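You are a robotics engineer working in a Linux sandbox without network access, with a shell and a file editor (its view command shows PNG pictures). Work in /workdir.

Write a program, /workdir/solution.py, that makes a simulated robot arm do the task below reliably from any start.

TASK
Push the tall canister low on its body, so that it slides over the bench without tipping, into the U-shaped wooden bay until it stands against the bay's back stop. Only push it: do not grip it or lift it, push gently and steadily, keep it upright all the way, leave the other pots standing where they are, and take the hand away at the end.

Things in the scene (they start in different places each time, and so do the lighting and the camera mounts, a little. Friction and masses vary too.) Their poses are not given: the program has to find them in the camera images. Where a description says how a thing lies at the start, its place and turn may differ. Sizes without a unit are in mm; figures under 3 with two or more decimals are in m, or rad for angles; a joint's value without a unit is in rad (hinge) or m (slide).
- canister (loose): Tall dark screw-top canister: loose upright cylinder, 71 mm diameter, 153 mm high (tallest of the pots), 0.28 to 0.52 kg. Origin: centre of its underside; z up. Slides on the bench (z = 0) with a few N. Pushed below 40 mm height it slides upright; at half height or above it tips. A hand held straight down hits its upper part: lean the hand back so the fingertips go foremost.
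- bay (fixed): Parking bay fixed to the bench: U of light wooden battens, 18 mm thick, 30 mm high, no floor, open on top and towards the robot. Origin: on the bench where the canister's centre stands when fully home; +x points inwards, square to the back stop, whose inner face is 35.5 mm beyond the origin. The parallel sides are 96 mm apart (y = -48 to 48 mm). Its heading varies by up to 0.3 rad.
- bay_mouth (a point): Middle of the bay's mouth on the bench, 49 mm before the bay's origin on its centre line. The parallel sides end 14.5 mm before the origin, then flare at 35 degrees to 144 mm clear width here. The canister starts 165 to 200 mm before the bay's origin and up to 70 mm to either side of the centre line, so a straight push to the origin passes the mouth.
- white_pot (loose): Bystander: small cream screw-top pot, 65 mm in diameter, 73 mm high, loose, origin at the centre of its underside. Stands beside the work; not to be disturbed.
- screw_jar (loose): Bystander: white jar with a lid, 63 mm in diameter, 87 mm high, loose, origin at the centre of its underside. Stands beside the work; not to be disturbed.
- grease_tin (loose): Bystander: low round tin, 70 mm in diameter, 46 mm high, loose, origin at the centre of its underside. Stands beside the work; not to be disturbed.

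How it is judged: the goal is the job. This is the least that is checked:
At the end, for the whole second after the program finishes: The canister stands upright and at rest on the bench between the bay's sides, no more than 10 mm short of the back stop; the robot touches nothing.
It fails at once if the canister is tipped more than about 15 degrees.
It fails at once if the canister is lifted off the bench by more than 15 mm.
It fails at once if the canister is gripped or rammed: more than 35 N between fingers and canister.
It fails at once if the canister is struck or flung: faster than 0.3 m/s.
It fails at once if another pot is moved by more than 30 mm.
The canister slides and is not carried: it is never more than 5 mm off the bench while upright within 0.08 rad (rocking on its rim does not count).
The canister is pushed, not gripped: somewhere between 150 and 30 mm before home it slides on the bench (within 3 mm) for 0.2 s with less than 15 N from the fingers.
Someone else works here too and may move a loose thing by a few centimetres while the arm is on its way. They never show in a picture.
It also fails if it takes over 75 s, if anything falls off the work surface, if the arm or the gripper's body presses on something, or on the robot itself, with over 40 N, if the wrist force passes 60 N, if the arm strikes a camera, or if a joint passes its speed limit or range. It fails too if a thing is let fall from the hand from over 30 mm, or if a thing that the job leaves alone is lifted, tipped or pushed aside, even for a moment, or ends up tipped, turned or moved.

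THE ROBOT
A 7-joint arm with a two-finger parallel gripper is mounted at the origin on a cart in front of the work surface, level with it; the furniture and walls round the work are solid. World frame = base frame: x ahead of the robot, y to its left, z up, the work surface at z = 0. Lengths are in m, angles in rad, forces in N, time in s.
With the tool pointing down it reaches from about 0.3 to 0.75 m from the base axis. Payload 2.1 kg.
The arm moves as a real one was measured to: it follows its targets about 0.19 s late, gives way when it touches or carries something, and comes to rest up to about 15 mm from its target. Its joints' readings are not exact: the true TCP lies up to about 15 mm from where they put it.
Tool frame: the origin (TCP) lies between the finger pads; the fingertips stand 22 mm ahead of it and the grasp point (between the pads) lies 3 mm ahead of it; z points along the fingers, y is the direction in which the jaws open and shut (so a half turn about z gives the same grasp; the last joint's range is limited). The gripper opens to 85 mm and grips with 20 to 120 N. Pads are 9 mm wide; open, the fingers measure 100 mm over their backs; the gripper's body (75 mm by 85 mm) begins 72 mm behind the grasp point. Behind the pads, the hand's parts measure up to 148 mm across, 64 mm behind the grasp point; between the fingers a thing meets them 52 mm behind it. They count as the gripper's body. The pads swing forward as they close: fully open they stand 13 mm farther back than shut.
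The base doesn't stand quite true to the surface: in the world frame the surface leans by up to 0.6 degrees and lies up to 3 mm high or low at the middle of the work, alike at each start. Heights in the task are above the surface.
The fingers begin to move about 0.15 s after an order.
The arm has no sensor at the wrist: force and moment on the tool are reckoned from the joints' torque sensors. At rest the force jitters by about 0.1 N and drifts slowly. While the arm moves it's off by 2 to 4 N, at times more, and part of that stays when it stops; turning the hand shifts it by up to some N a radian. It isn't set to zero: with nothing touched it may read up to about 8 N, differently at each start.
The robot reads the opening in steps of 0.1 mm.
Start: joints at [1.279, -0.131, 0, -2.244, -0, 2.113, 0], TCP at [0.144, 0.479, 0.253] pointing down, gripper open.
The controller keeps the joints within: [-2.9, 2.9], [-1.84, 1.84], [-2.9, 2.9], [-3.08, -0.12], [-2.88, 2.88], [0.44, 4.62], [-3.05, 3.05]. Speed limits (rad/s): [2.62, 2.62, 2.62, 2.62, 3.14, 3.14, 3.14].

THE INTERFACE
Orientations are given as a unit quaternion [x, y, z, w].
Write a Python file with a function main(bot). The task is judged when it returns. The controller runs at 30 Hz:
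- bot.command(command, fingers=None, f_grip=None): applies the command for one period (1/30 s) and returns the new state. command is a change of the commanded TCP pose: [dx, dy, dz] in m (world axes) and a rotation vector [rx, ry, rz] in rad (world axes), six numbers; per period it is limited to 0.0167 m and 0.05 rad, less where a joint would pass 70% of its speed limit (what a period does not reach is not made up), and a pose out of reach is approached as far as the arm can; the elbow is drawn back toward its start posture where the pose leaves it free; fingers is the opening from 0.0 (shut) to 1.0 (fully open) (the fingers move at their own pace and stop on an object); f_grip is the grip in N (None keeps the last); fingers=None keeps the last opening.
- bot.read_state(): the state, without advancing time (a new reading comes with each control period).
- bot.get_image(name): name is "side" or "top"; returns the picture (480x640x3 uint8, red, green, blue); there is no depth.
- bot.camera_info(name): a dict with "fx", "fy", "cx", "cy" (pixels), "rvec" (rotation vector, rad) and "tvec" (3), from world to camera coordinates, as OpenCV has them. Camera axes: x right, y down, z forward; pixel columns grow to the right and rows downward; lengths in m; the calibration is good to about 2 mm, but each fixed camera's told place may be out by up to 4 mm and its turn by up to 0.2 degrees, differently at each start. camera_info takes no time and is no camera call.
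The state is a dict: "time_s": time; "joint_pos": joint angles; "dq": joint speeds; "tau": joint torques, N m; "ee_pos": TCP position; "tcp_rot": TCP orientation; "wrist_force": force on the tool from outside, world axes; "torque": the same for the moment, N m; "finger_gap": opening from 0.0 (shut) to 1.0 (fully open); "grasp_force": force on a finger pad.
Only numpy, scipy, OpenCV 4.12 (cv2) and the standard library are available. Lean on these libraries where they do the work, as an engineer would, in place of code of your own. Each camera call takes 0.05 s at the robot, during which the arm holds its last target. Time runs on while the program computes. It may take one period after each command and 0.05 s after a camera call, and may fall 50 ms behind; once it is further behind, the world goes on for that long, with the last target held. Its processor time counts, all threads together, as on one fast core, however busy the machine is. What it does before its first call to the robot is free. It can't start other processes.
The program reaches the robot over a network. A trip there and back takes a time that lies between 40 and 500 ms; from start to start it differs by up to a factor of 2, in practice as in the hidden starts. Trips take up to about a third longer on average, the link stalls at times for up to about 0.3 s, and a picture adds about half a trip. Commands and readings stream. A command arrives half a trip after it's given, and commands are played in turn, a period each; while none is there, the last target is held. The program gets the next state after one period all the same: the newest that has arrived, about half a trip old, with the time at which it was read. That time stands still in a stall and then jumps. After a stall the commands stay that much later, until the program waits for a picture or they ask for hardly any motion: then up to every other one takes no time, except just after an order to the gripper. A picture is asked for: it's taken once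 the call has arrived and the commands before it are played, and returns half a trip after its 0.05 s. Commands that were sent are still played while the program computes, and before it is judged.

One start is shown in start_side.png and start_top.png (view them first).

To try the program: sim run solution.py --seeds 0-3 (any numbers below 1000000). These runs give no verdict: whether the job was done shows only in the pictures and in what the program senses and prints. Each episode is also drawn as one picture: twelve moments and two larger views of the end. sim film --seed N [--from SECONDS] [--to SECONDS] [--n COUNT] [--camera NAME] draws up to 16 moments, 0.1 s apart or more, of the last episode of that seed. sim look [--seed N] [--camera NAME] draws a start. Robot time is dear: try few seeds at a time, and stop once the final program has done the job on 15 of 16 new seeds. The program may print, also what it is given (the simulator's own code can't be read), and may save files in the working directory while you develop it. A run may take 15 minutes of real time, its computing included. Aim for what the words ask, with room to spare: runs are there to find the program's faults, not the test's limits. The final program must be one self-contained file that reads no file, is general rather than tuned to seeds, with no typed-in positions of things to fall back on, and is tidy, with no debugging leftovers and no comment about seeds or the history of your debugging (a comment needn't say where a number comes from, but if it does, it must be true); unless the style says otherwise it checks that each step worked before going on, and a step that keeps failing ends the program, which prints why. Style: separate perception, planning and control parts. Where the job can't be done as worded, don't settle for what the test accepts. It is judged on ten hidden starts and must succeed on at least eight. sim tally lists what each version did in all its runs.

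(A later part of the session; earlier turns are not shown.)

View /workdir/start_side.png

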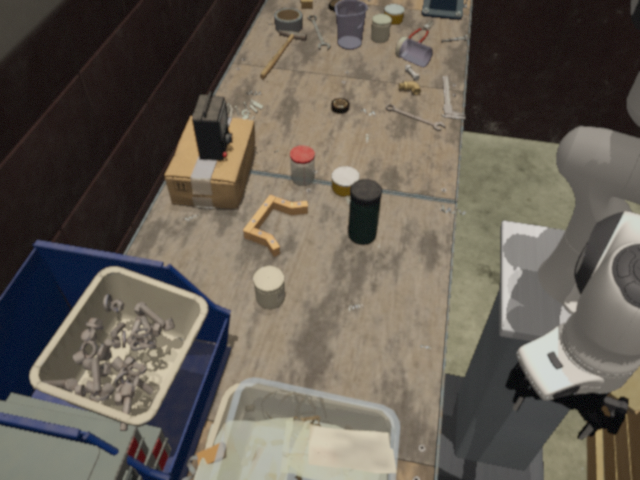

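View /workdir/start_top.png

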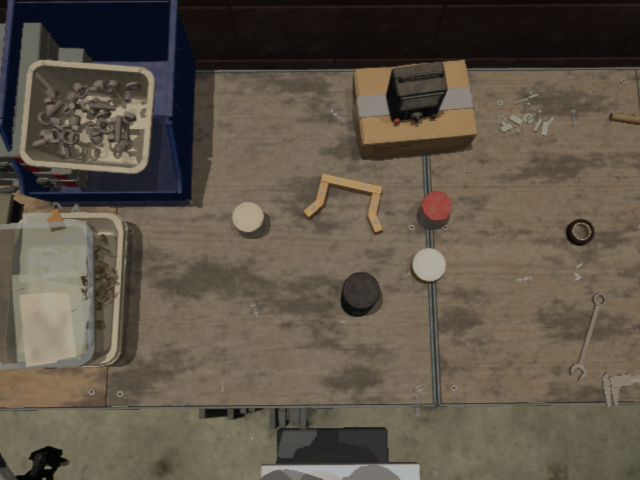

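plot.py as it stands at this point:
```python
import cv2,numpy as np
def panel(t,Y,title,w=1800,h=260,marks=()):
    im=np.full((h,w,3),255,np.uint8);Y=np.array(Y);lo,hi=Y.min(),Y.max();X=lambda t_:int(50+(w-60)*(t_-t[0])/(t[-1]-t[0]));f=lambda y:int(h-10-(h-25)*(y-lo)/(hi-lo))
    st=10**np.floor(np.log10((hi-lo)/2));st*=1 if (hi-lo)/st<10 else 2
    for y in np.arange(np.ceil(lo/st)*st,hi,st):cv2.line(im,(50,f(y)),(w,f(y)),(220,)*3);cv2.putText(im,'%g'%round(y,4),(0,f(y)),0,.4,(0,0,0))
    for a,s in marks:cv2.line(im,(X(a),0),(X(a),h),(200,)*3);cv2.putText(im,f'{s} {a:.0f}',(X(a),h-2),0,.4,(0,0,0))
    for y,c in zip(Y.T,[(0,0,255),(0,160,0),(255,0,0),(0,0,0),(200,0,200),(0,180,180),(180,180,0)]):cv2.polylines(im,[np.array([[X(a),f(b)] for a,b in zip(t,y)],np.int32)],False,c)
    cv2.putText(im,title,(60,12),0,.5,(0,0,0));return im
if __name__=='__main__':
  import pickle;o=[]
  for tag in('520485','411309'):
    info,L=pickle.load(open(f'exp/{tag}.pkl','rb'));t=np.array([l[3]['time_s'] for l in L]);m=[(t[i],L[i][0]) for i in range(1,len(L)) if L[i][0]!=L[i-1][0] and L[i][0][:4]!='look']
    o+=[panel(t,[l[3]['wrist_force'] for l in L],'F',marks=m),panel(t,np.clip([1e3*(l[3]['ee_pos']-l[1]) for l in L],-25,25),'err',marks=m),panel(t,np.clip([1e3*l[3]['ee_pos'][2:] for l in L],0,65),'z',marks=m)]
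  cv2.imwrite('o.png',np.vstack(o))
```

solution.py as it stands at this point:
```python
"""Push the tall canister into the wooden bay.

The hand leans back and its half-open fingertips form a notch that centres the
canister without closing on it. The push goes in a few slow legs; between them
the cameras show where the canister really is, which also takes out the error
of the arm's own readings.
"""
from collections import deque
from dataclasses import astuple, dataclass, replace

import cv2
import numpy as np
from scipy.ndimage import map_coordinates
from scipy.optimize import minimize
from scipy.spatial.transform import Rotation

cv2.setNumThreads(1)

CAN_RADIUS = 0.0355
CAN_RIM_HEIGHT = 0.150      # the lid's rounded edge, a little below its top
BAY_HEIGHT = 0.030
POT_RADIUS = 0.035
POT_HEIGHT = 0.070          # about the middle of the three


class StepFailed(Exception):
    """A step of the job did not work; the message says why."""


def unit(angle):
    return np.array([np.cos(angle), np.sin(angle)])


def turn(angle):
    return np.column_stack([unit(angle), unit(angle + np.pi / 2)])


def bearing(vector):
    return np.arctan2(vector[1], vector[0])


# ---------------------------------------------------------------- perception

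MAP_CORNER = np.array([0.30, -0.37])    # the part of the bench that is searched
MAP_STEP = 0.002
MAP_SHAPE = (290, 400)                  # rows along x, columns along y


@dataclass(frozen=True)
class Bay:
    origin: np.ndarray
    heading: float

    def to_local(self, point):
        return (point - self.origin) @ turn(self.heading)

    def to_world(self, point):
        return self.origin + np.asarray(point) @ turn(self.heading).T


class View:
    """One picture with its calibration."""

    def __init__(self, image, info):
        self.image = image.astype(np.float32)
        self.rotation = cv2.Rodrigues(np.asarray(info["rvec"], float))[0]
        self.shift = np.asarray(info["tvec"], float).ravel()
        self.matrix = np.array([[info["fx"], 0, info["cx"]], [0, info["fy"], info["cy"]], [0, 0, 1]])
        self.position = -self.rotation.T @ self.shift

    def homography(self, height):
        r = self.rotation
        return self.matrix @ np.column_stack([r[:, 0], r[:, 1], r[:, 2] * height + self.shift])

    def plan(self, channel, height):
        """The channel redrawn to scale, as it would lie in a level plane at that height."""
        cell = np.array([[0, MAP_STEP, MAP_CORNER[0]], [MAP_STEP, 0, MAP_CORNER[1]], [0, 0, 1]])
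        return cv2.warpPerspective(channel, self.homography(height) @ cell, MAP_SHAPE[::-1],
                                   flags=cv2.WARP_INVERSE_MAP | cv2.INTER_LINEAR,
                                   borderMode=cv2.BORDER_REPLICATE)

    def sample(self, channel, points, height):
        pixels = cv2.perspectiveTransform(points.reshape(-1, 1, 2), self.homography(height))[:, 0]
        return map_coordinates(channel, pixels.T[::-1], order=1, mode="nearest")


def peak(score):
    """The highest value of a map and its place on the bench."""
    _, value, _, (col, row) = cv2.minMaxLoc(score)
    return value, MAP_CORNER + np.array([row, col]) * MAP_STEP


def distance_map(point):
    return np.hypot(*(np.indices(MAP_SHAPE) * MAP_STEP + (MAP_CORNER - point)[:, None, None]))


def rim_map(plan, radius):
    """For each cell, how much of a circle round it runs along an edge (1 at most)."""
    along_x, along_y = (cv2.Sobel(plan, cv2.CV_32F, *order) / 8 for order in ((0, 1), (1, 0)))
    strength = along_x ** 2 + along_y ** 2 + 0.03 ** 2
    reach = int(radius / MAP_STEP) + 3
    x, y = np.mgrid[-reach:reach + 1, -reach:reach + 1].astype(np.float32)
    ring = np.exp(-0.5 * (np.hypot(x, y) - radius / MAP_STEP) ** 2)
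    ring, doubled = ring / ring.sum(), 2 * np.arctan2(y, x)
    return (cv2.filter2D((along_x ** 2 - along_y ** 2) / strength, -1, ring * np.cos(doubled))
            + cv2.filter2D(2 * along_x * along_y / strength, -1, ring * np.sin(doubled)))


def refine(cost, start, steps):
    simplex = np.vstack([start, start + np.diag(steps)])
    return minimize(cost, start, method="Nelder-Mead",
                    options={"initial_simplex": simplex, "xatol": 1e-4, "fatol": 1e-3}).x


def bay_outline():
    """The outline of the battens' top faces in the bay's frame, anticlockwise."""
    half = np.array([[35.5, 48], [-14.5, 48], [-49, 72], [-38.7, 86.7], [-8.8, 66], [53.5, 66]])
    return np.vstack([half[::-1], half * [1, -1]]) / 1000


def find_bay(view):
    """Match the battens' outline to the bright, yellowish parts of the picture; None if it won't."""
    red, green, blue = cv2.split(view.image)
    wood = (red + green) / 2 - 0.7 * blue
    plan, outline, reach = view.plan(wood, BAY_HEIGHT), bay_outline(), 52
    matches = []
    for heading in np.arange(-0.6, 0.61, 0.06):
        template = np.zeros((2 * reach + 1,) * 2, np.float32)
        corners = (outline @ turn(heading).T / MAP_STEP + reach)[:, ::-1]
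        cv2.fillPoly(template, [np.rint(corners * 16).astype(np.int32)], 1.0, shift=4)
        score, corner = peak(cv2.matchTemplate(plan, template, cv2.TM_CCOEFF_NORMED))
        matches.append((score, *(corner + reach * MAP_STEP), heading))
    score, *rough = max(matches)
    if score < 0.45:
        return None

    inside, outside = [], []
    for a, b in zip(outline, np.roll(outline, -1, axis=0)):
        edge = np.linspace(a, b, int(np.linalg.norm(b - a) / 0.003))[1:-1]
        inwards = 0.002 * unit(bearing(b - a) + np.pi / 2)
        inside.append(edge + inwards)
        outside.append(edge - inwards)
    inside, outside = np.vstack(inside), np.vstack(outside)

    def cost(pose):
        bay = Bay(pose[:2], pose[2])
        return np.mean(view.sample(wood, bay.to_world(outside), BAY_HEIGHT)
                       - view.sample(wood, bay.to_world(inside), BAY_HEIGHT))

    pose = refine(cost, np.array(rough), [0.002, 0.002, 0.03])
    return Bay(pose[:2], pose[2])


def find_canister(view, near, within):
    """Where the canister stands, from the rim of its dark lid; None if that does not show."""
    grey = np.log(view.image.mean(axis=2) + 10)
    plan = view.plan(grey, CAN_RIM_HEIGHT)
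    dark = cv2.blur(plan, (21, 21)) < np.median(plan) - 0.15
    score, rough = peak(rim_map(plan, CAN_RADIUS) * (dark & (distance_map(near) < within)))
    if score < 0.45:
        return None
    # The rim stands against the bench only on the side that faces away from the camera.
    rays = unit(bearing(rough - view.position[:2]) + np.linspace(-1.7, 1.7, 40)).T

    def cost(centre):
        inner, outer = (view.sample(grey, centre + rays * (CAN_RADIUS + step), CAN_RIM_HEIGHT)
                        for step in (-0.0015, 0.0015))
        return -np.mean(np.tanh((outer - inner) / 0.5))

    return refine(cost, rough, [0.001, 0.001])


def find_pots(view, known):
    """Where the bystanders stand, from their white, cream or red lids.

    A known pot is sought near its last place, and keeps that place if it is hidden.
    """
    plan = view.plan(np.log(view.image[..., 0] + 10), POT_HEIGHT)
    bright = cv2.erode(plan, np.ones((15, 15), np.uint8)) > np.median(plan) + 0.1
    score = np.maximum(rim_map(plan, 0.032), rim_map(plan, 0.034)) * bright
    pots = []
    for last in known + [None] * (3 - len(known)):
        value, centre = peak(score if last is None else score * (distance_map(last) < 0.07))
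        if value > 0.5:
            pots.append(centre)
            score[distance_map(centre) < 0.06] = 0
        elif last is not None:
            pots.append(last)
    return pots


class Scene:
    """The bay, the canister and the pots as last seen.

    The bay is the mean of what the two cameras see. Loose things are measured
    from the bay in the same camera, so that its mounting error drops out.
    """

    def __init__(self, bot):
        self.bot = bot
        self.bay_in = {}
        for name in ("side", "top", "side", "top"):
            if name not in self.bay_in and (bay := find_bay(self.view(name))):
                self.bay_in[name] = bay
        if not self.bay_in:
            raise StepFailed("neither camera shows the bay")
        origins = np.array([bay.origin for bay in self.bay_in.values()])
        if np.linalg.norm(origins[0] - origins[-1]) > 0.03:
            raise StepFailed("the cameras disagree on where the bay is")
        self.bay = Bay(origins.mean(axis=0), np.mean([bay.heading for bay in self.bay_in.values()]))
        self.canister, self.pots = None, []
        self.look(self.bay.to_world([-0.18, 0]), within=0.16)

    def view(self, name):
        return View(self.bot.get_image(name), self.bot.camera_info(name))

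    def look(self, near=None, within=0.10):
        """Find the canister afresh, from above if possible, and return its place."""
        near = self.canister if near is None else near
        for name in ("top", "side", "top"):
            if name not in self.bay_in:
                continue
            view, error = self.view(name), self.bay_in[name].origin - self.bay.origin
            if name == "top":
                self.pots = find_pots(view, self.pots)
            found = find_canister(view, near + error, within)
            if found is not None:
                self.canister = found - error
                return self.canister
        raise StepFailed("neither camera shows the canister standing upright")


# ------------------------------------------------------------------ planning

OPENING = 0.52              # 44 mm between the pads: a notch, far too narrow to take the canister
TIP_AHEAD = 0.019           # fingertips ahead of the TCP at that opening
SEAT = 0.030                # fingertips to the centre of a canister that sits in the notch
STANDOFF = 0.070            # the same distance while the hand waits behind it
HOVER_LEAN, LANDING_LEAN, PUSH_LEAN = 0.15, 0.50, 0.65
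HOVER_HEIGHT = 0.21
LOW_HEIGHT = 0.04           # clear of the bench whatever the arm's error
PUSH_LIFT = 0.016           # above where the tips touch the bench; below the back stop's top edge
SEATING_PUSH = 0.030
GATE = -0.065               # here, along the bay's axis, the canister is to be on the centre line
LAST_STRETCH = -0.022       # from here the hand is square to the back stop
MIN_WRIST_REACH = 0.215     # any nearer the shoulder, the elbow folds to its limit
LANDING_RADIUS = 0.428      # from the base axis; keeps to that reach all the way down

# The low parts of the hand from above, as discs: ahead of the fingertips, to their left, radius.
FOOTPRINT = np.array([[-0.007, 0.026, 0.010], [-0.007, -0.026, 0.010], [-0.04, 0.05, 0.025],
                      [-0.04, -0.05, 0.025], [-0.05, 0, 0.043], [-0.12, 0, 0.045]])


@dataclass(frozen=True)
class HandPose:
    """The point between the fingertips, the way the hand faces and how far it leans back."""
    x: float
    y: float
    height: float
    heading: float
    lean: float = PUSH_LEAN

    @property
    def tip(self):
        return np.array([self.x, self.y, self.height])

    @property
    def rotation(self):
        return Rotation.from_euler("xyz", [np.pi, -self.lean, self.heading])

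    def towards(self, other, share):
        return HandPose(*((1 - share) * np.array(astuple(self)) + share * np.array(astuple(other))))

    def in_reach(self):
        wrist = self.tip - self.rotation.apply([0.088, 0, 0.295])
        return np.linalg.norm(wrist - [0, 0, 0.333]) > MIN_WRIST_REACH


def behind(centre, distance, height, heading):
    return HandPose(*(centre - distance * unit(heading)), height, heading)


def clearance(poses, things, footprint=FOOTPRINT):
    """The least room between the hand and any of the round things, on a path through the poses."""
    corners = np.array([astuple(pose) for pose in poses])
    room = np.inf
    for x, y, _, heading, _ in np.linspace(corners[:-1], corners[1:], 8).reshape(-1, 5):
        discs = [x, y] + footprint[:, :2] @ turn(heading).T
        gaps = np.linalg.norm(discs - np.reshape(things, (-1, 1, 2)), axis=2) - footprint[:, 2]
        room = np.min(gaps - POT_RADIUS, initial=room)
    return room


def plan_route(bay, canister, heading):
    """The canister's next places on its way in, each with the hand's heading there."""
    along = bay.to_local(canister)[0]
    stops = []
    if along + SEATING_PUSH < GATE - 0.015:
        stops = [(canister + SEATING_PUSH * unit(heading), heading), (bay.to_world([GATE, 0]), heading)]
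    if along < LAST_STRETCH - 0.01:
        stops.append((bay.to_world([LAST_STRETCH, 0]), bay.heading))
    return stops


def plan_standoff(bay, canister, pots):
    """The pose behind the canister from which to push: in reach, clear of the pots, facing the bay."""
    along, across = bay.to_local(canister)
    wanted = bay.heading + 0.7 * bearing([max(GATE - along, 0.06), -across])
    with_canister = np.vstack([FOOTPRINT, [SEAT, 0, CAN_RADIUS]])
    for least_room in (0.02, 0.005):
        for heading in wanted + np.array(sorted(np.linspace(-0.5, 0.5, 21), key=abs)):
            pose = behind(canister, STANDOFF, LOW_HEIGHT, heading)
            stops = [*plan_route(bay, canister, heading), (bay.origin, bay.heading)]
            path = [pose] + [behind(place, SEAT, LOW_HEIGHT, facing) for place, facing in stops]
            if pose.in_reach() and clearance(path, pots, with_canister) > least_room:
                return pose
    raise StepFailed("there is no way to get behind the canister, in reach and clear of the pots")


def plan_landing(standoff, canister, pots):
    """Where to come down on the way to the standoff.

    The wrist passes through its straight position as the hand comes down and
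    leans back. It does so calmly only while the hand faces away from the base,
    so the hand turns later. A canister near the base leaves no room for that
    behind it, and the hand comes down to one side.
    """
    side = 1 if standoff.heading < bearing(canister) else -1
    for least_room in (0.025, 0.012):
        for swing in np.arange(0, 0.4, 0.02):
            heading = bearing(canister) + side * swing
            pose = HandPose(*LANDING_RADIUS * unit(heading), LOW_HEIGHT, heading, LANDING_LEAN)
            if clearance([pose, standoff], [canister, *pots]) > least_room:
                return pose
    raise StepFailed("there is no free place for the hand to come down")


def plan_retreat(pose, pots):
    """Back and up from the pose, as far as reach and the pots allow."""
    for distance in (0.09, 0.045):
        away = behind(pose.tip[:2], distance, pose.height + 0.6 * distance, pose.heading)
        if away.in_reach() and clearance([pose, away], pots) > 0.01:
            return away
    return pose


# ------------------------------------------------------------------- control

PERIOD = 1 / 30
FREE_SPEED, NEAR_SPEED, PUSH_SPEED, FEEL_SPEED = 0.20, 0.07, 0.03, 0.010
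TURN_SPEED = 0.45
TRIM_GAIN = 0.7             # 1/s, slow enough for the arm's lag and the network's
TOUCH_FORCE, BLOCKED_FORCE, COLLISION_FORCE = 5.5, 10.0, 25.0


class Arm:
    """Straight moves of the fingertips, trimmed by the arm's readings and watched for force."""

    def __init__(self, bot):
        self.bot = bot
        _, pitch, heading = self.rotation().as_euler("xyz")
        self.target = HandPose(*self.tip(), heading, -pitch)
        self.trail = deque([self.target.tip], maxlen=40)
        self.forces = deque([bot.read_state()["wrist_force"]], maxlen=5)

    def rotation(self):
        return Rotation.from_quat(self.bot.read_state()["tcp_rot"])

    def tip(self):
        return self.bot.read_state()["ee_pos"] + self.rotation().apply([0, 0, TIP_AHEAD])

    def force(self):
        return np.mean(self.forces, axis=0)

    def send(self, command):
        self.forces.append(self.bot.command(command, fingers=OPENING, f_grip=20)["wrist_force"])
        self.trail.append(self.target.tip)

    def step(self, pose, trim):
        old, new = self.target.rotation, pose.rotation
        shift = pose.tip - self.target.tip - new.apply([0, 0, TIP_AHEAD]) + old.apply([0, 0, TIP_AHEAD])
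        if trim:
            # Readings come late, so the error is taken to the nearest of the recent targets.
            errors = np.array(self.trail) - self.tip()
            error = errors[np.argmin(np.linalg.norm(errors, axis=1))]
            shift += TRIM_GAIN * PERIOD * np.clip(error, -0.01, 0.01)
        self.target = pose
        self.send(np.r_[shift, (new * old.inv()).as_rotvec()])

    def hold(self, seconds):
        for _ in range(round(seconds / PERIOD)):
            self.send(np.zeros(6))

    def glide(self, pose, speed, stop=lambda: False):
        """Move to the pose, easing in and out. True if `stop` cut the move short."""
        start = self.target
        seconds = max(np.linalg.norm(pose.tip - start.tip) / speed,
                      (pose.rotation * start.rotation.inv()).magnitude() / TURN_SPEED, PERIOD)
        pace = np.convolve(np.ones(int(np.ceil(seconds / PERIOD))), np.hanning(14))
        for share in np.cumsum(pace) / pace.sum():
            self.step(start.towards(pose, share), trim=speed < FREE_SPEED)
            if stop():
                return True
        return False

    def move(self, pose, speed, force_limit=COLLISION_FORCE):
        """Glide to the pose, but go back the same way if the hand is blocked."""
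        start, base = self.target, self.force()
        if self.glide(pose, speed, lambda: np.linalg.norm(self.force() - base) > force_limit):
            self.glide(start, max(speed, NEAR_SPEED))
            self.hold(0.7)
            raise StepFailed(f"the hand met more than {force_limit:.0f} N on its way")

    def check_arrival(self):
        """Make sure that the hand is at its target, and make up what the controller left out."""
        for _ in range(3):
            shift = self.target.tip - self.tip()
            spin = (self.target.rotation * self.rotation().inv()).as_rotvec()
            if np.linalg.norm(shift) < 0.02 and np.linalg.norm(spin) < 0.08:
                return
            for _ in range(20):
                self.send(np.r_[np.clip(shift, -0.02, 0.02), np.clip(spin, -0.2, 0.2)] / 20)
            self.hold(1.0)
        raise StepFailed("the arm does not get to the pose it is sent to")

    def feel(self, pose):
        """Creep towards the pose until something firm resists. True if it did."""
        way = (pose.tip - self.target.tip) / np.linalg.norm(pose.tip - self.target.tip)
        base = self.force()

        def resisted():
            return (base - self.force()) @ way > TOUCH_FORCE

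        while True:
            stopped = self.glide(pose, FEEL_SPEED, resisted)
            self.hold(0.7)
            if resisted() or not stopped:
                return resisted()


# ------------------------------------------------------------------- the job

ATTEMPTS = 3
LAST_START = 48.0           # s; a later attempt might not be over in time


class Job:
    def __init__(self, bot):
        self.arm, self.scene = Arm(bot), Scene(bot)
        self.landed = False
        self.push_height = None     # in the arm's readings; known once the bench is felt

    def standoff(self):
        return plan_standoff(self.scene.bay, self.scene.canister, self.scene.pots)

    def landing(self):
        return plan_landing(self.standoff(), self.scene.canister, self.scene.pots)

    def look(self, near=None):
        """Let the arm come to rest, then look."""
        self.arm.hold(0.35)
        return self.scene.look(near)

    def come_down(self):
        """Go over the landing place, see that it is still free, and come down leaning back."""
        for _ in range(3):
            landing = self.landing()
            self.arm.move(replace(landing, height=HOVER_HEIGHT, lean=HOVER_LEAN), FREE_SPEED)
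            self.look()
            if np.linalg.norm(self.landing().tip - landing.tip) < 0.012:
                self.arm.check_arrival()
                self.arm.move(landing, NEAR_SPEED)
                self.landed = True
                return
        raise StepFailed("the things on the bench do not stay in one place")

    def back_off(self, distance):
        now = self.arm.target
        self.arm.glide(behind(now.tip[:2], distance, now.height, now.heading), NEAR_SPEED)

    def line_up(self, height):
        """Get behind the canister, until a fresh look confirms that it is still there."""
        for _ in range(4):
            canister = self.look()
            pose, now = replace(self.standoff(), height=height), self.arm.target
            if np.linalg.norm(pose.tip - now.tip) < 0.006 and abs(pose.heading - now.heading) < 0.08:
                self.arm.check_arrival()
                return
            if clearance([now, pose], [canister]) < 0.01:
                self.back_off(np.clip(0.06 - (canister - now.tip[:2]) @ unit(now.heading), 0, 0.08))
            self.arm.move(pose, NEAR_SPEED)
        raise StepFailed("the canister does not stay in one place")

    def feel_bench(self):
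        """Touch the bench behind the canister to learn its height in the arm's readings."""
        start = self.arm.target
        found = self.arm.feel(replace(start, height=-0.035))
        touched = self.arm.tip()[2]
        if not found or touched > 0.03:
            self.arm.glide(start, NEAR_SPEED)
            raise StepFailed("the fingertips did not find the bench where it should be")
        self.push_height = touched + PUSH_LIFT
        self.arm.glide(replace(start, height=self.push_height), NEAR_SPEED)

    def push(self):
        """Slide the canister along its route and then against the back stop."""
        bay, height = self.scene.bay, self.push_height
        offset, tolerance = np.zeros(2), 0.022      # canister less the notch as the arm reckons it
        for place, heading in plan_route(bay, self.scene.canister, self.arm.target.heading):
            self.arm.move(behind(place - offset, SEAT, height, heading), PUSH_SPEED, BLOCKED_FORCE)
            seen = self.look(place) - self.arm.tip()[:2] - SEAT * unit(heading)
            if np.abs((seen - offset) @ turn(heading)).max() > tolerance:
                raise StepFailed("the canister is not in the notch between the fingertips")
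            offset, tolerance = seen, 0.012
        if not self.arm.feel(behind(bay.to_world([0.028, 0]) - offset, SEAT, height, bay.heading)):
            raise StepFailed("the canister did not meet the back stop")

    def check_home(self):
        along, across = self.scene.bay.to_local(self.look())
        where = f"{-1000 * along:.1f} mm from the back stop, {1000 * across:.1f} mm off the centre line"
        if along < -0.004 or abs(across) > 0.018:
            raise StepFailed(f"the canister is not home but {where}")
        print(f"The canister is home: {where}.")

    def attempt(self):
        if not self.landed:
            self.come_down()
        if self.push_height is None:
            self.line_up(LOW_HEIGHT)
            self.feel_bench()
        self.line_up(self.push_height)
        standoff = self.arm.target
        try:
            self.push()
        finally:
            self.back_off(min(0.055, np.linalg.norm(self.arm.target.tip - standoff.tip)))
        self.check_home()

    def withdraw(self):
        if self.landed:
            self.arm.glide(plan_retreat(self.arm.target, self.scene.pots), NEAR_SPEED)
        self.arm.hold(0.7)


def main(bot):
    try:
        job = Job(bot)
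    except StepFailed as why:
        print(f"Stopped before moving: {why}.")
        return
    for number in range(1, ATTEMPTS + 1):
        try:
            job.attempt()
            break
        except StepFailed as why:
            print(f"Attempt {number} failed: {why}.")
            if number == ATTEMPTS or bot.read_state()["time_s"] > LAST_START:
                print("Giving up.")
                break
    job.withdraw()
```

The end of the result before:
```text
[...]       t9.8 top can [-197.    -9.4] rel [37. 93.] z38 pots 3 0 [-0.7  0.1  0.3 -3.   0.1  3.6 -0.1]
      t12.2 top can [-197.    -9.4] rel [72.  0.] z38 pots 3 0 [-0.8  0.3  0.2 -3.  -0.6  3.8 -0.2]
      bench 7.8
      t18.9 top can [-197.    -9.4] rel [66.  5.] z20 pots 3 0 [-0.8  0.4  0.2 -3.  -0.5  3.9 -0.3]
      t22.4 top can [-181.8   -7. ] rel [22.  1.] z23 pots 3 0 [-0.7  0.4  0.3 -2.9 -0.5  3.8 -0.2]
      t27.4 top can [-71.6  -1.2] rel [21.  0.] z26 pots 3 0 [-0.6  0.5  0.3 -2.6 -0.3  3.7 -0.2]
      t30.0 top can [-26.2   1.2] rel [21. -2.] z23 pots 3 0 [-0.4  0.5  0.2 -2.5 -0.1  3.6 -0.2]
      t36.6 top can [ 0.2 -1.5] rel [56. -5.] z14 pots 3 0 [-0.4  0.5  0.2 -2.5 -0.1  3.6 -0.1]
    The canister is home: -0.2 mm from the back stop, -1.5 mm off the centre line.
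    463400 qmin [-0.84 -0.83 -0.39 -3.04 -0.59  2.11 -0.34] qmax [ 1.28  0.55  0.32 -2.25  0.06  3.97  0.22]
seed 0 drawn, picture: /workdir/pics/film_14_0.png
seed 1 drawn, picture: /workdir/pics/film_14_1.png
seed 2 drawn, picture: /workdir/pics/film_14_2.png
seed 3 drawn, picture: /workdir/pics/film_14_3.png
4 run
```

```bash
cd /workdir; cat > pl2.py <<'E'
from plot import *
import pickle,sys
from scipy.spatial.transform import Rotation as Ro
o=[]
for tag in sys.argv[1:]:
    info,L,I=pickle.load(open(f'exp/r{tag}.pkl','rb'));t=np.array([l[1]['time_s'] for l in L]);m=[(i[0],'') for i in I if i[0]>t[0]]
    tip=np.array([l[1]['ee_pos']+Ro.from_quat(l[1]['tcp_rot']).apply([0,0,.019]) for l in L])
    o+=[panel(t,[l[1]['wrist_force'] for l in L],'F '+tag,marks=m,h=180),panel(t,np.clip(tip[:,2:]*1e3,0,50),'z',marks=m,h=180),panel(t,[l[1]['joint_pos'] for l in L],'q',marks=m,h=180)]
cv2.imwrite('o.png',np.vstack(o))
E
python3 pl2.py 520485 540972 463400
```

View /workdir/o.png

View /workdir/pics/film_14_0.png

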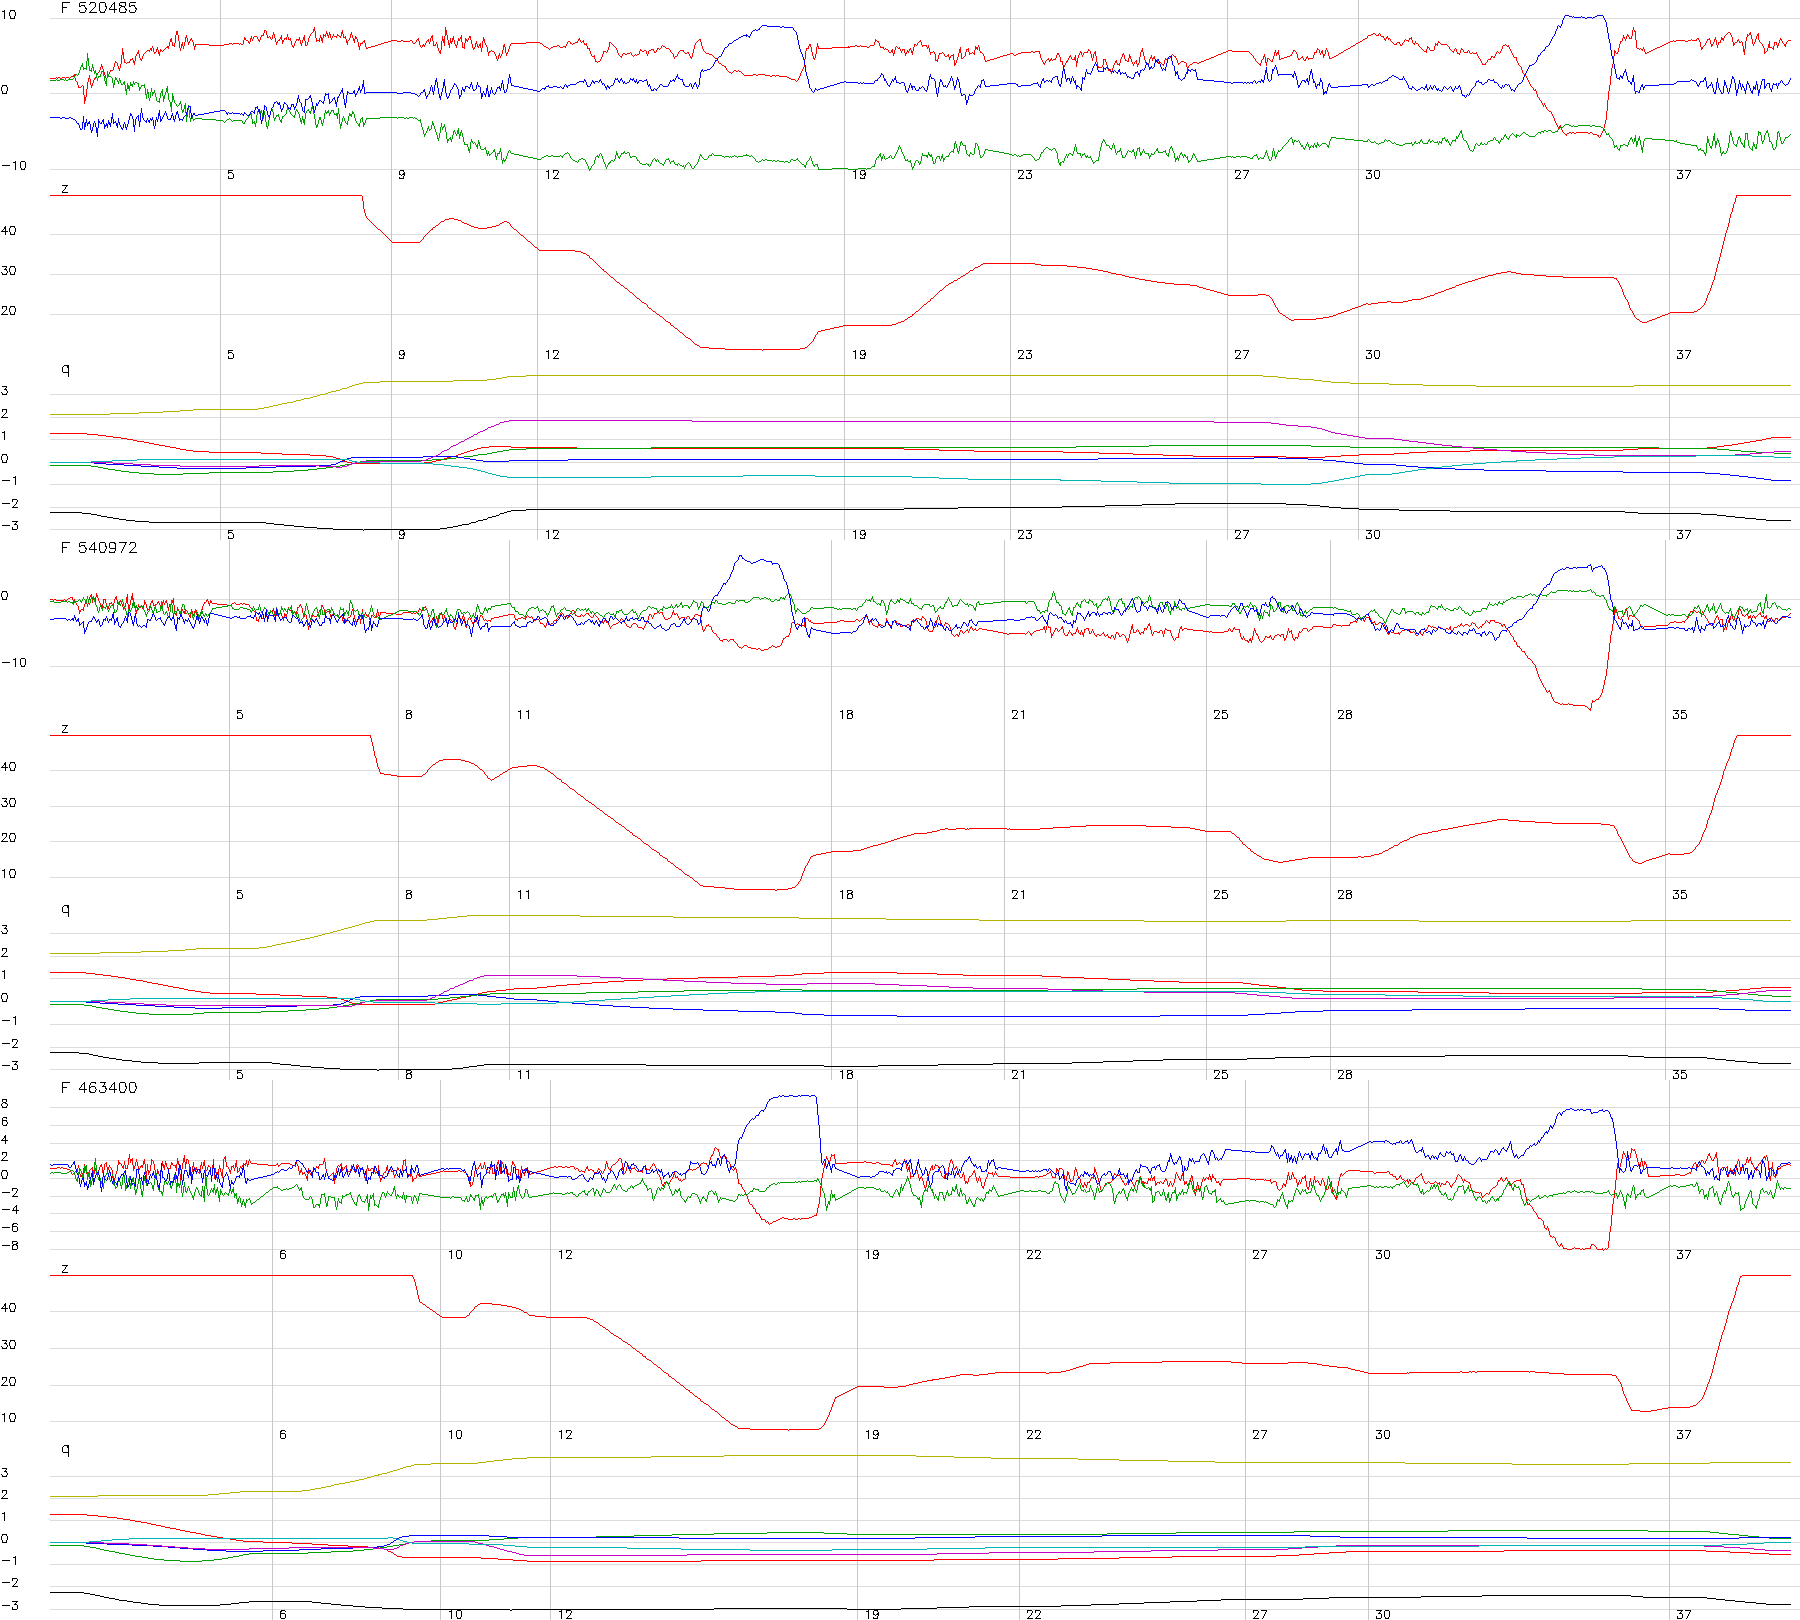

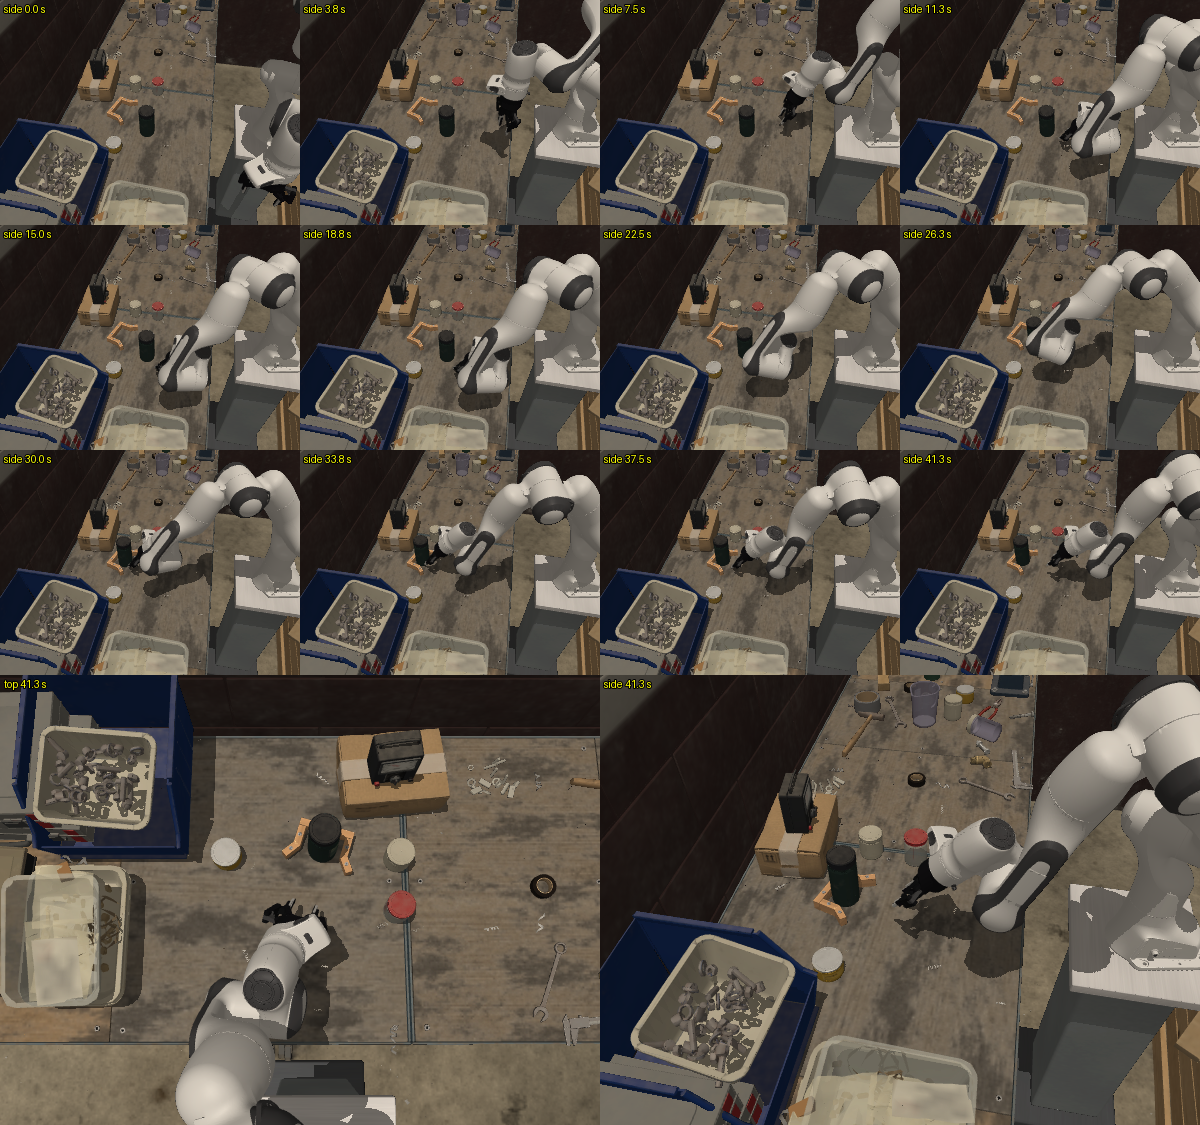

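```bash
cd /workdir; python3 - <<'E'
s=open('solution.py').read()
s=s.replace("SEAT = 0.030 ","SEAT = 0.026 ").replace("PUSH_LIFT = 0.016","PUSH_LIFT = 0.018")
s=s.replace('''        now = self.arm.target
        self.arm.glide(behind(now.tip[:2], distance, now.height, now.heading), NEAR_SPEED)''','''        """Straight back, and a little up, as the hand sags when the arm reverses."""
        now = self.arm.target
        self.arm.glide(behind(now.tip[:2], distance, now.height + 0.2 * distance, now.heading), NEAR_SPEED)''')
open('solution.py','w').write(s)
E
cat solution.py dev_tail.py > dev.py; sim run dev.py --seeds 4-11 | grep -v drawn; sim tally
```

```text
seed 4: ran (37.87 s)
  peaks (forces smoothed over 0.04 s; joint_speed as a share of its limit): {'wrist_N': 15.06, 'joint_speed': 0.38}
  printed:
      t1.0 top can [-178.1  -17.3] rel [-322. -477.] z233 pots 3 0 [ 1.3 -0.1  0.  -2.2 -0.   2.1 -0. ] [0.508 0.032] -0.25
      t5.0 top can [-178.1  -17.4] rel [89. -0.] z208 pots 3 0 [ 0.3 -0.5 -0.3 -2.7 -0.2  2.3  0.1]
      t8.6 top can [-178.1  -17.3] rel [84. -2.] z38 pots 3 0 [-0.2  0.1  0.2 -3.   0.   3.6 -0. ]
      t10.3 top can [-178.1  -17.3] rel [71. -1.] z38 pots 3 0 [ 0.1  0.3  0.3 -3.   0.5  3.9 -0. ]
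      bench 9.1
      t16.7 top can [-178.1  -17.3] rel [64. -4.] z22 pots 3 0 [ 0.2  0.4  0.2 -2.9  0.5  4.   0. ]
      t20.3 top can [-157.8  -19.6] rel [18. -3.] z29 pots 3 0 [ 0.3  0.4 -0.  -2.8  0.4  3.8  0. ]
      t24.5 top can [-67.2  -0.1] rel [18. -3.] z28 pots 3 0 [ 0.4  0.5 -0.2 -2.5  0.3  3.6  0.1]
      t27.1 top can [-24.   2.] rel [18. -4.] z27 pots 3 0 [ 0.5  0.6 -0.3 -2.4  0.3  3.5  0.2]
      t33.7 top can [0.4 0.4] rel [50. -4.] z31 pots 3 0 [ 0.6  0.6 -0.4 -2.4  0.2  3.5  0.3]
    The canister is home: -0.4 mm from the back stop, 0.4 mm off the centre line.
    704600 qmin [-0.16 -0.58 -0.78 -3.01 -0.22  2.11 -0.05] qmax [ 1.28  0.61  0.29 -2.25  0.59  4.02  0.26]
seed 5: ran (43.42 s)
  peaks (forces smoothed over 0.04 s; joint_speed as a share of its limit): {'wrist_N': 16.55, 'joint_speed': 0.26}
  printed:
      t1.1 top can [-197.4  -16.4] rel [-305. -449.] z233 pots 3 0 [ 1.3 -0.1  0.  -2.2 -0.   2.1 -0. ] [0.486 0.057] -0.13
      t4.9 top can [-280.8  -38.8] rel [-18.  -2.] z208 pots 3 0 [ 0.4 -0.5 -0.3 -2.7 -0.2  2.3  0.1]
      t6.9 top can [-197.4  -16.4] rel [  36. -177.] z208 pots 3 0 [ 0.5 -0.5 -0.  -2.7 -0.   2.4  0. ]
      t9.4 side can [-197.2  -15.3] rel [68. -3.] z207 pots 3 0 [ 0.3 -0.5 -0.1 -2.7 -0.1  2.4  0. ]
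      t13.0 top can [-197.4  -16.5] rel [64. -2.] z39 pots 3 0 [ 0.   0.1  0.1 -3.  -0.   3.6  0. ]
      t14.7 top can [-197.4  -16.4] rel [71. -0.] z38 pots 3 0 [ 0.2  0.3  0.2 -3.   0.5  3.9  0. ]
      bench 8.7
      t21.3 top can [-197.4  -16.5] rel [64. -2.] z22 pots 3 0 [ 0.2  0.4  0.2 -3.   0.5  4.   0.1]
      t25.0 top can [-176.4  -23.4] rel [20. -4.] z27 pots 3 0 [ 0.3  0.4  0.  -2.8  0.4  3.8  0. ]
      t29.9 top can [-68.4  -0.7] rel [20. -5.] z28 pots 3 0 [ 0.4  0.5 -0.2 -2.5  0.3  3.6  0.1]
      t32.5 top can [-25.7   0.9] rel [20. -5.] z26 pots 3 0 [ 0.5  0.6 -0.3 -2.4  0.3  3.5  0.1]
      t39.2 top can [0.3 1.6] rel [53. -3.] z29 pots 3 0 [ 0.5  0.5 -0.3 -2.4  0.2  3.5  0.2]
    The canister is home: -0.3 mm from the back stop, 1.6 mm off the centre line.
    555088 qmin [ 0.03 -0.55 -0.53 -3.02 -0.17  2.11 -0.05] qmax [ 1.28  0.59  0.18 -2.25  0.56  4.06  0.18]
seed 6: ran (37.28 s)
  peaks (forces smoothed over 0.04 s; joint_speed as a share of its limit): {'wrist_N': 11.28, 'joint_speed': 0.37}
  printed:
      t1.0 top can [-166.3   18.1] rel [-292. -472.] z233 pots 3 0 [ 1.3 -0.1 -0.  -2.2  0.   2.1 -0. ] [0.512 0.063] -0.08
      t4.8 top can [-166.2   18.2] rel [95. -1.] z208 pots 3 0 [ 0.4 -0.5 -0.3 -2.7 -0.2  2.3  0.1]
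      t8.3 top can [-166.3   18.1] rel [91. -2.] z38 pots 3 2 [-0.1  0.1  0.2 -3.   0.   3.6 -0. ]
      t10.3 top can [-166.3   18.2] rel [71. -2.] z37 pots 3 0 [ 0.3  0.3  0.3 -2.9  0.8  3.8 -0.1]
      bench 8.7
      t16.7 top can [-166.2   18.2] rel [63. -4.] z22 pots 3 2 [ 0.7  0.4 -0.2 -2.9  0.6  3.9  0.2]
      t20.4 top can [-142.5   10.1] rel [23. -6.] z31 pots 3 0 [ 0.7  0.4 -0.3 -2.7  0.5  3.7  0.2]
      t24.1 top can [-67.9   1.7] rel [23. -6.] z26 pots 3 0 [ 0.6  0.5 -0.4 -2.5  0.4  3.6  0.2]
      t26.7 top can [-23.9  -0.1] rel [22. -4.] z26 pots 3 2 [ 0.4  0.5 -0.2 -2.4  0.1  3.6  0.2]
      t33.1 top can [0.3 2. ] rel [57. -3.] z31 pots 3 2 [ 0.3  0.5 -0.2 -2.5  0.1  3.5  0.1]
    The canister is home: -0.3 mm from the back stop, 2.0 mm off the centre line.
    159266 qmin [-0.1  -0.55 -0.35 -3.01 -0.21  2.11 -0.07] qmax [ 1.28  0.56  0.3  -2.25  0.76  3.89  0.21]
seed 7: ran (41.41 s)
  peaks (forces smoothed over 0.04 s; joint_speed as a share of its limit): {'wrist_N': 17.12, 'joint_speed': 0.36}
  printed:
      t1.3 top can [-190.3   51.4] rel [-199. -435.] z233 pots 3 0 [ 1.3 -0.1 -0.  -2.2  0.   2.1  0. ] [0.503 0.162] -0.17
      t4.8 top can [-190.4   51.4] rel [107.  -2.] z209 pots 3 0 [ 0.6 -0.5 -0.2 -2.7 -0.2  2.3  0.1]
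      t8.5 top can [-190.4   51.4] rel [104.  -2.] z38 pots 3 0 [ 0.1  0.1  0.2 -3.   0.   3.6 -0. ]
      t11.4 top can [-190.3   51.4] rel [67. -3.] z35 pots 3 0 [ 0.8  0.5  0.1 -2.4  1.7  3.8 -0.4]
      bench 9.5
      t18.7 top can [-190.3   51.4] rel [65. -6.] z22 pots 3 0 [ 1.   0.6 -0.1 -2.3  1.7  3.8 -0.4]
      t22.5 top can [-169.5   38.9] rel [24. -7.] z30 pots 3 0 [ 0.8  0.6 -0.  -2.3  1.7  3.7 -0.6]
      t27.3 top can [-70.    3.3] rel [23. -5.] z25 pots 3 0 [ 0.6  0.6 -0.  -2.1  1.7  3.7 -0.8]
      t30.1 top can [-17.8   1.4] rel [22. -4.] z22 pots 3 0 [ 0.5  0.6 -0.2 -2.3  0.8  3.5 -0.2]
      t37.2 top can [-0.3 -1.7] rel [52. -9.] z33 pots 3 0 [ 0.8  0.6 -0.5 -2.4  0.3  3.4  0.3]
    The canister is home: 0.3 mm from the back stop, -1.7 mm off the centre line.
    240564 qmin [ 0.1  -0.48 -0.89 -3.   -0.19  2.11 -0.77] qmax [ 1.35  0.65  0.26 -2.06  1.72  3.79  0.27]
seed 8: ran (38.69 s)
  peaks (forces smoothed over 0.04 s; joint_speed as a share of its limit): {'wrist_N': 13.64, 'joint_speed': 0.37}
  printed:
      t1.0 top can [-169.6  -15.9] rel [-286. -451.] z233 pots 3 0 [ 1.3 -0.1 -0.  -2.2 -0.   2.1 -0. ] [0.493 0.075] 0.17
      t4.9 top can [-169.5  -15.6] rel [78. -1.] z208 pots 3 0 [ 0.4 -0.5 -0.3 -2.7 -0.2  2.3  0.1]
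      t8.5 top can [-169.6  -15.9] rel [73. -2.] z38 pots 3 0 [-0.1  0.1  0.2 -3.   0.   3.6 -0. ]
      t10.1 top can [-169.6  -15.8] rel [71.  1.] z38 pots 3 0 [-0.2  0.3  0.2 -3.  -0.2  3.9 -0.1]
      bench 8.7
      t17.3 top can [-169.6  -15.9] rel [65.  4.] z21 pots 3 0 [-0.2  0.4  0.1 -3.  -0.2  4.  -0.2]
      t21.1 top can [-151.2  -16.4] rel [19. -3.] z27 pots 3 0 [-0.1  0.4  0.1 -2.8 -0.2  3.8 -0.1]
      t25.0 top can [-69.2   0. ] rel [19. -3.] z28 pots 3 0 [-0.   0.4  0.1 -2.6 -0.1  3.7 -0.1]
      t27.8 top can [-25.9  -1.1] rel [19. -5.] z26 pots 3 0 [ 0.2  0.5  0.  -2.5  0.   3.6 -0.1]
      t34.5 top can [ 0.4 -1.7] rel [52. -7.] z30 pots 3 0 [ 0.2  0.5 -0.  -2.5  0.   3.6 -0. ]
    The canister is home: -0.4 mm from the back stop, -1.7 mm off the centre line.
    849888 qmin [-0.19 -0.54 -0.29 -3.03 -0.21  2.11 -0.17] qmax [ 1.28  0.54  0.23 -2.25  0.04  4.07  0.15]
seed 9: ran (39.35 s)
  peaks (forces smoothed over 0.04 s; joint_speed as a share of its limit): {'wrist_N': 20.04, 'joint_speed': 0.4}
  printed:
      t1.3 top can [-175.1   58.5] rel [-392. -513.] z233 pots 3 0 [ 1.3 -0.1  0.  -2.2  0.   2.1 -0. ] [ 0.522 -0.045] 0.17
      t5.6 top can [-175.1   58.4] rel [104.   0.] z208 pots 3 0 [ 0.2 -0.5 -0.3 -2.7 -0.2  2.3  0.2]
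      t9.3 top can [-175.1   58.5] rel [99. -1.] z38 pots 3 0 [-0.3  0.1  0.2 -3.   0.   3.6 -0. ]
      t11.0 top can [-175.1   58.4] rel [71.  0.] z38 pots 3 0 [-0.2  0.3  0.3 -3.   0.2  3.9 -0.1]
      bench 9.2
      t17.6 top can [-175.1   58.5] rel [63.  1.] z23 pots 3 0 [-0.2  0.4  0.2 -2.9  0.2  4.  -0.1]
      t21.3 top can [-154.4   54.4] rel [21.  4.] z29 pots 3 0 [-0.   0.4  0.  -2.8  0.2  3.8 -0. ]
      t25.9 top can [-66.8   3.3] rel [22.  4.] z30 pots 3 0 [-0.1  0.5 -0.1 -2.5  0.1  3.6  0. ]
      t28.6 top can [-24.2   1.3] rel [24. 10.] z28 pots 3 0 [-0.6  0.6  0.3 -2.3 -0.5  3.5 -0.1]
      t35.1 top can [0.8 3.7] rel [59. 14.] z27 pots 3 0 [-0.7  0.6  0.5 -2.3 -0.2  3.4 -0.3]
    The canister is home: -0.8 mm from the back stop, 3.7 mm off the centre line.
    71726 qmin [-1.27 -0.65 -0.31 -3.01 -0.48  2.11 -0.32] qmax [ 1.28  0.64  0.86 -2.22  0.24  4.01  0.17]
seed 10: ran (40.83 s)
  peaks (forces smoothed over 0.04 s; joint_speed as a share of its limit): {'wrist_N': 14.9, 'joint_speed': 0.42}
  printed:
      t1.4 top can [-182.1  -51.2] rel [-435. -491.] z233 pots 3 0 [ 1.3 -0.1 -0.  -2.2  0.   2.1 -0. ] [ 0.489 -0.08 ] -0.21
      t5.8 top can [-182.   -51.1] rel [75.  0.] z208 pots 3 0 [ 0.1 -0.5 -0.3 -2.7 -0.2  2.3  0.2]
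      t9.5 top can [-182.1  -51.2] rel [70. -2.] z38 pots 3 0 [-0.4  0.1  0.3 -3.   0.   3.6 -0. ]
      t11.4 top can [-182.1  -51.2] rel [71.  2.] z38 pots 3 0 [-0.7  0.3  0.2 -3.  -0.4  3.9 -0.1]
      bench 8.3
      t18.6 top can [-182.1  -51.2] rel [66.  6.] z21 pots 3 0 [-0.6  0.4  0.1 -3.  -0.4  4.  -0.2]
      t22.3 top can [-164.4  -40.4] rel [22.  6.] z27 pots 3 0 [-0.6  0.4  0.2 -2.8 -0.4  3.8 -0.2]
      t26.9 top can [-71.6  -1.5] rel [21.  6.] z28 pots 3 0 [-0.5  0.5  0.2 -2.6 -0.2  3.6 -0.1]
      t29.7 top can [-26.7  -1.3] rel [19.  2.] z26 pots 3 0 [ 0.   0.5 -0.  -2.4  0.2  3.6 -0.1]
      t36.6 top can [ 0.2 -4. ] rel [51. -5.] z29 pots 3 0 [ 0.1  0.5 -0.2 -2.4  0.1  3.5  0.1]
    The canister is home: -0.2 mm from the back stop, -4.0 mm off the centre line.
    326939 qmin [-0.65 -0.7  -0.33 -3.02 -0.45  2.11 -0.24] qmax [ 1.28  0.56  0.26 -2.25  0.31  4.    0.18]
seed 11: ran (42.48 s)
  peaks (forces smoothed over 0.04 s; joint_speed as a share of its limit): {'wrist_N': 13.0, 'joint_speed': 0.3}
  printed:
      t1.6 top can [-194.4   59.4] rel [-161. -329.] z233 pots 2 0 [ 1.3 -0.1  0.  -2.2  0.   2.1  0. ] [0.412 0.23 ] -0.28
      t4.3 top can [-194.4   59.4] rel [ 34. -95.] z207 pots 2 0 [ 0.9 -0.4 -0.2 -2.6 -0.1  2.3  0.1]
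      t8.1 top can [-194.4   59.4] rel [ 38. -95.] z38 pots 2 0 [ 0.6  0.1  0.1 -3.   0.   3.6 -0. ]
      t12.4 top can [-194.4   59.4] rel [68. -5.] z37 pots 2 0 [ 1.   0.6  0.2 -2.2  2.1  4.  -0.5]
      bench 9.1
      t19.8 top can [-194.5   59.3] rel [69. -6.] z16 pots 2 0 [ 1.   0.7  0.2 -2.1  2.   4.  -0.4]
      t23.6 top can [-168.4   43.3] rel [30. -6.] z26 pots 2 0 [ 0.9  0.6  0.2 -2.2  2.   4.  -0.5]
      t28.6 top can [-75.8  -1.7] rel [26. -8.] z28 pots 2 0 [ 0.7  0.6  0.1 -2.1  1.8  3.9 -0.6]
      t31.5 top can [-16.7   0.1] rel [24. -8.] z29 pots 2 0 [ 0.8  0.5 -0.2 -2.4  1.2  3.6 -0.3]
      t38.1 top can [-0.1 -0.5] rel [59. -7.] z35 pots 2 0 [ 1.4  0.6 -0.8 -2.6  0.6  3.4  0.4]
    The canister is home: 0.1 mm from the back stop, -0.5 mm off the centre line.
    306096 qmin [ 0.58 -0.42 -1.35 -3.01 -0.12  2.11 -0.61] qmax [ 2.2   0.67  0.22 -2.14  2.08  4.02  0.52]
8 run
version 1, grab.py: 8 runs, on seeds 0-7; peak wrist force 0 N, highest fall 0 mm, largest shift of a thing to be left alone 0 mm
version 2, exp1.py: 2 runs, on seeds 0-1; peak wrist force 17 N, highest fall 0 mm, largest shift of a thing to be left alone 0 mm
version 3, dev.py: 4 runs, on seeds 0-3; peak wrist force 15 N, highest fall 0 mm, largest shift of a thing to be left alone 0 mm
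version 4, dev.py: 8 runs, on seeds 4-11; peak wrist force 20 N, highest fall 0 mm, largest shift of a thing to be left alone 0 mm
The program as it stands hasn't run.
```

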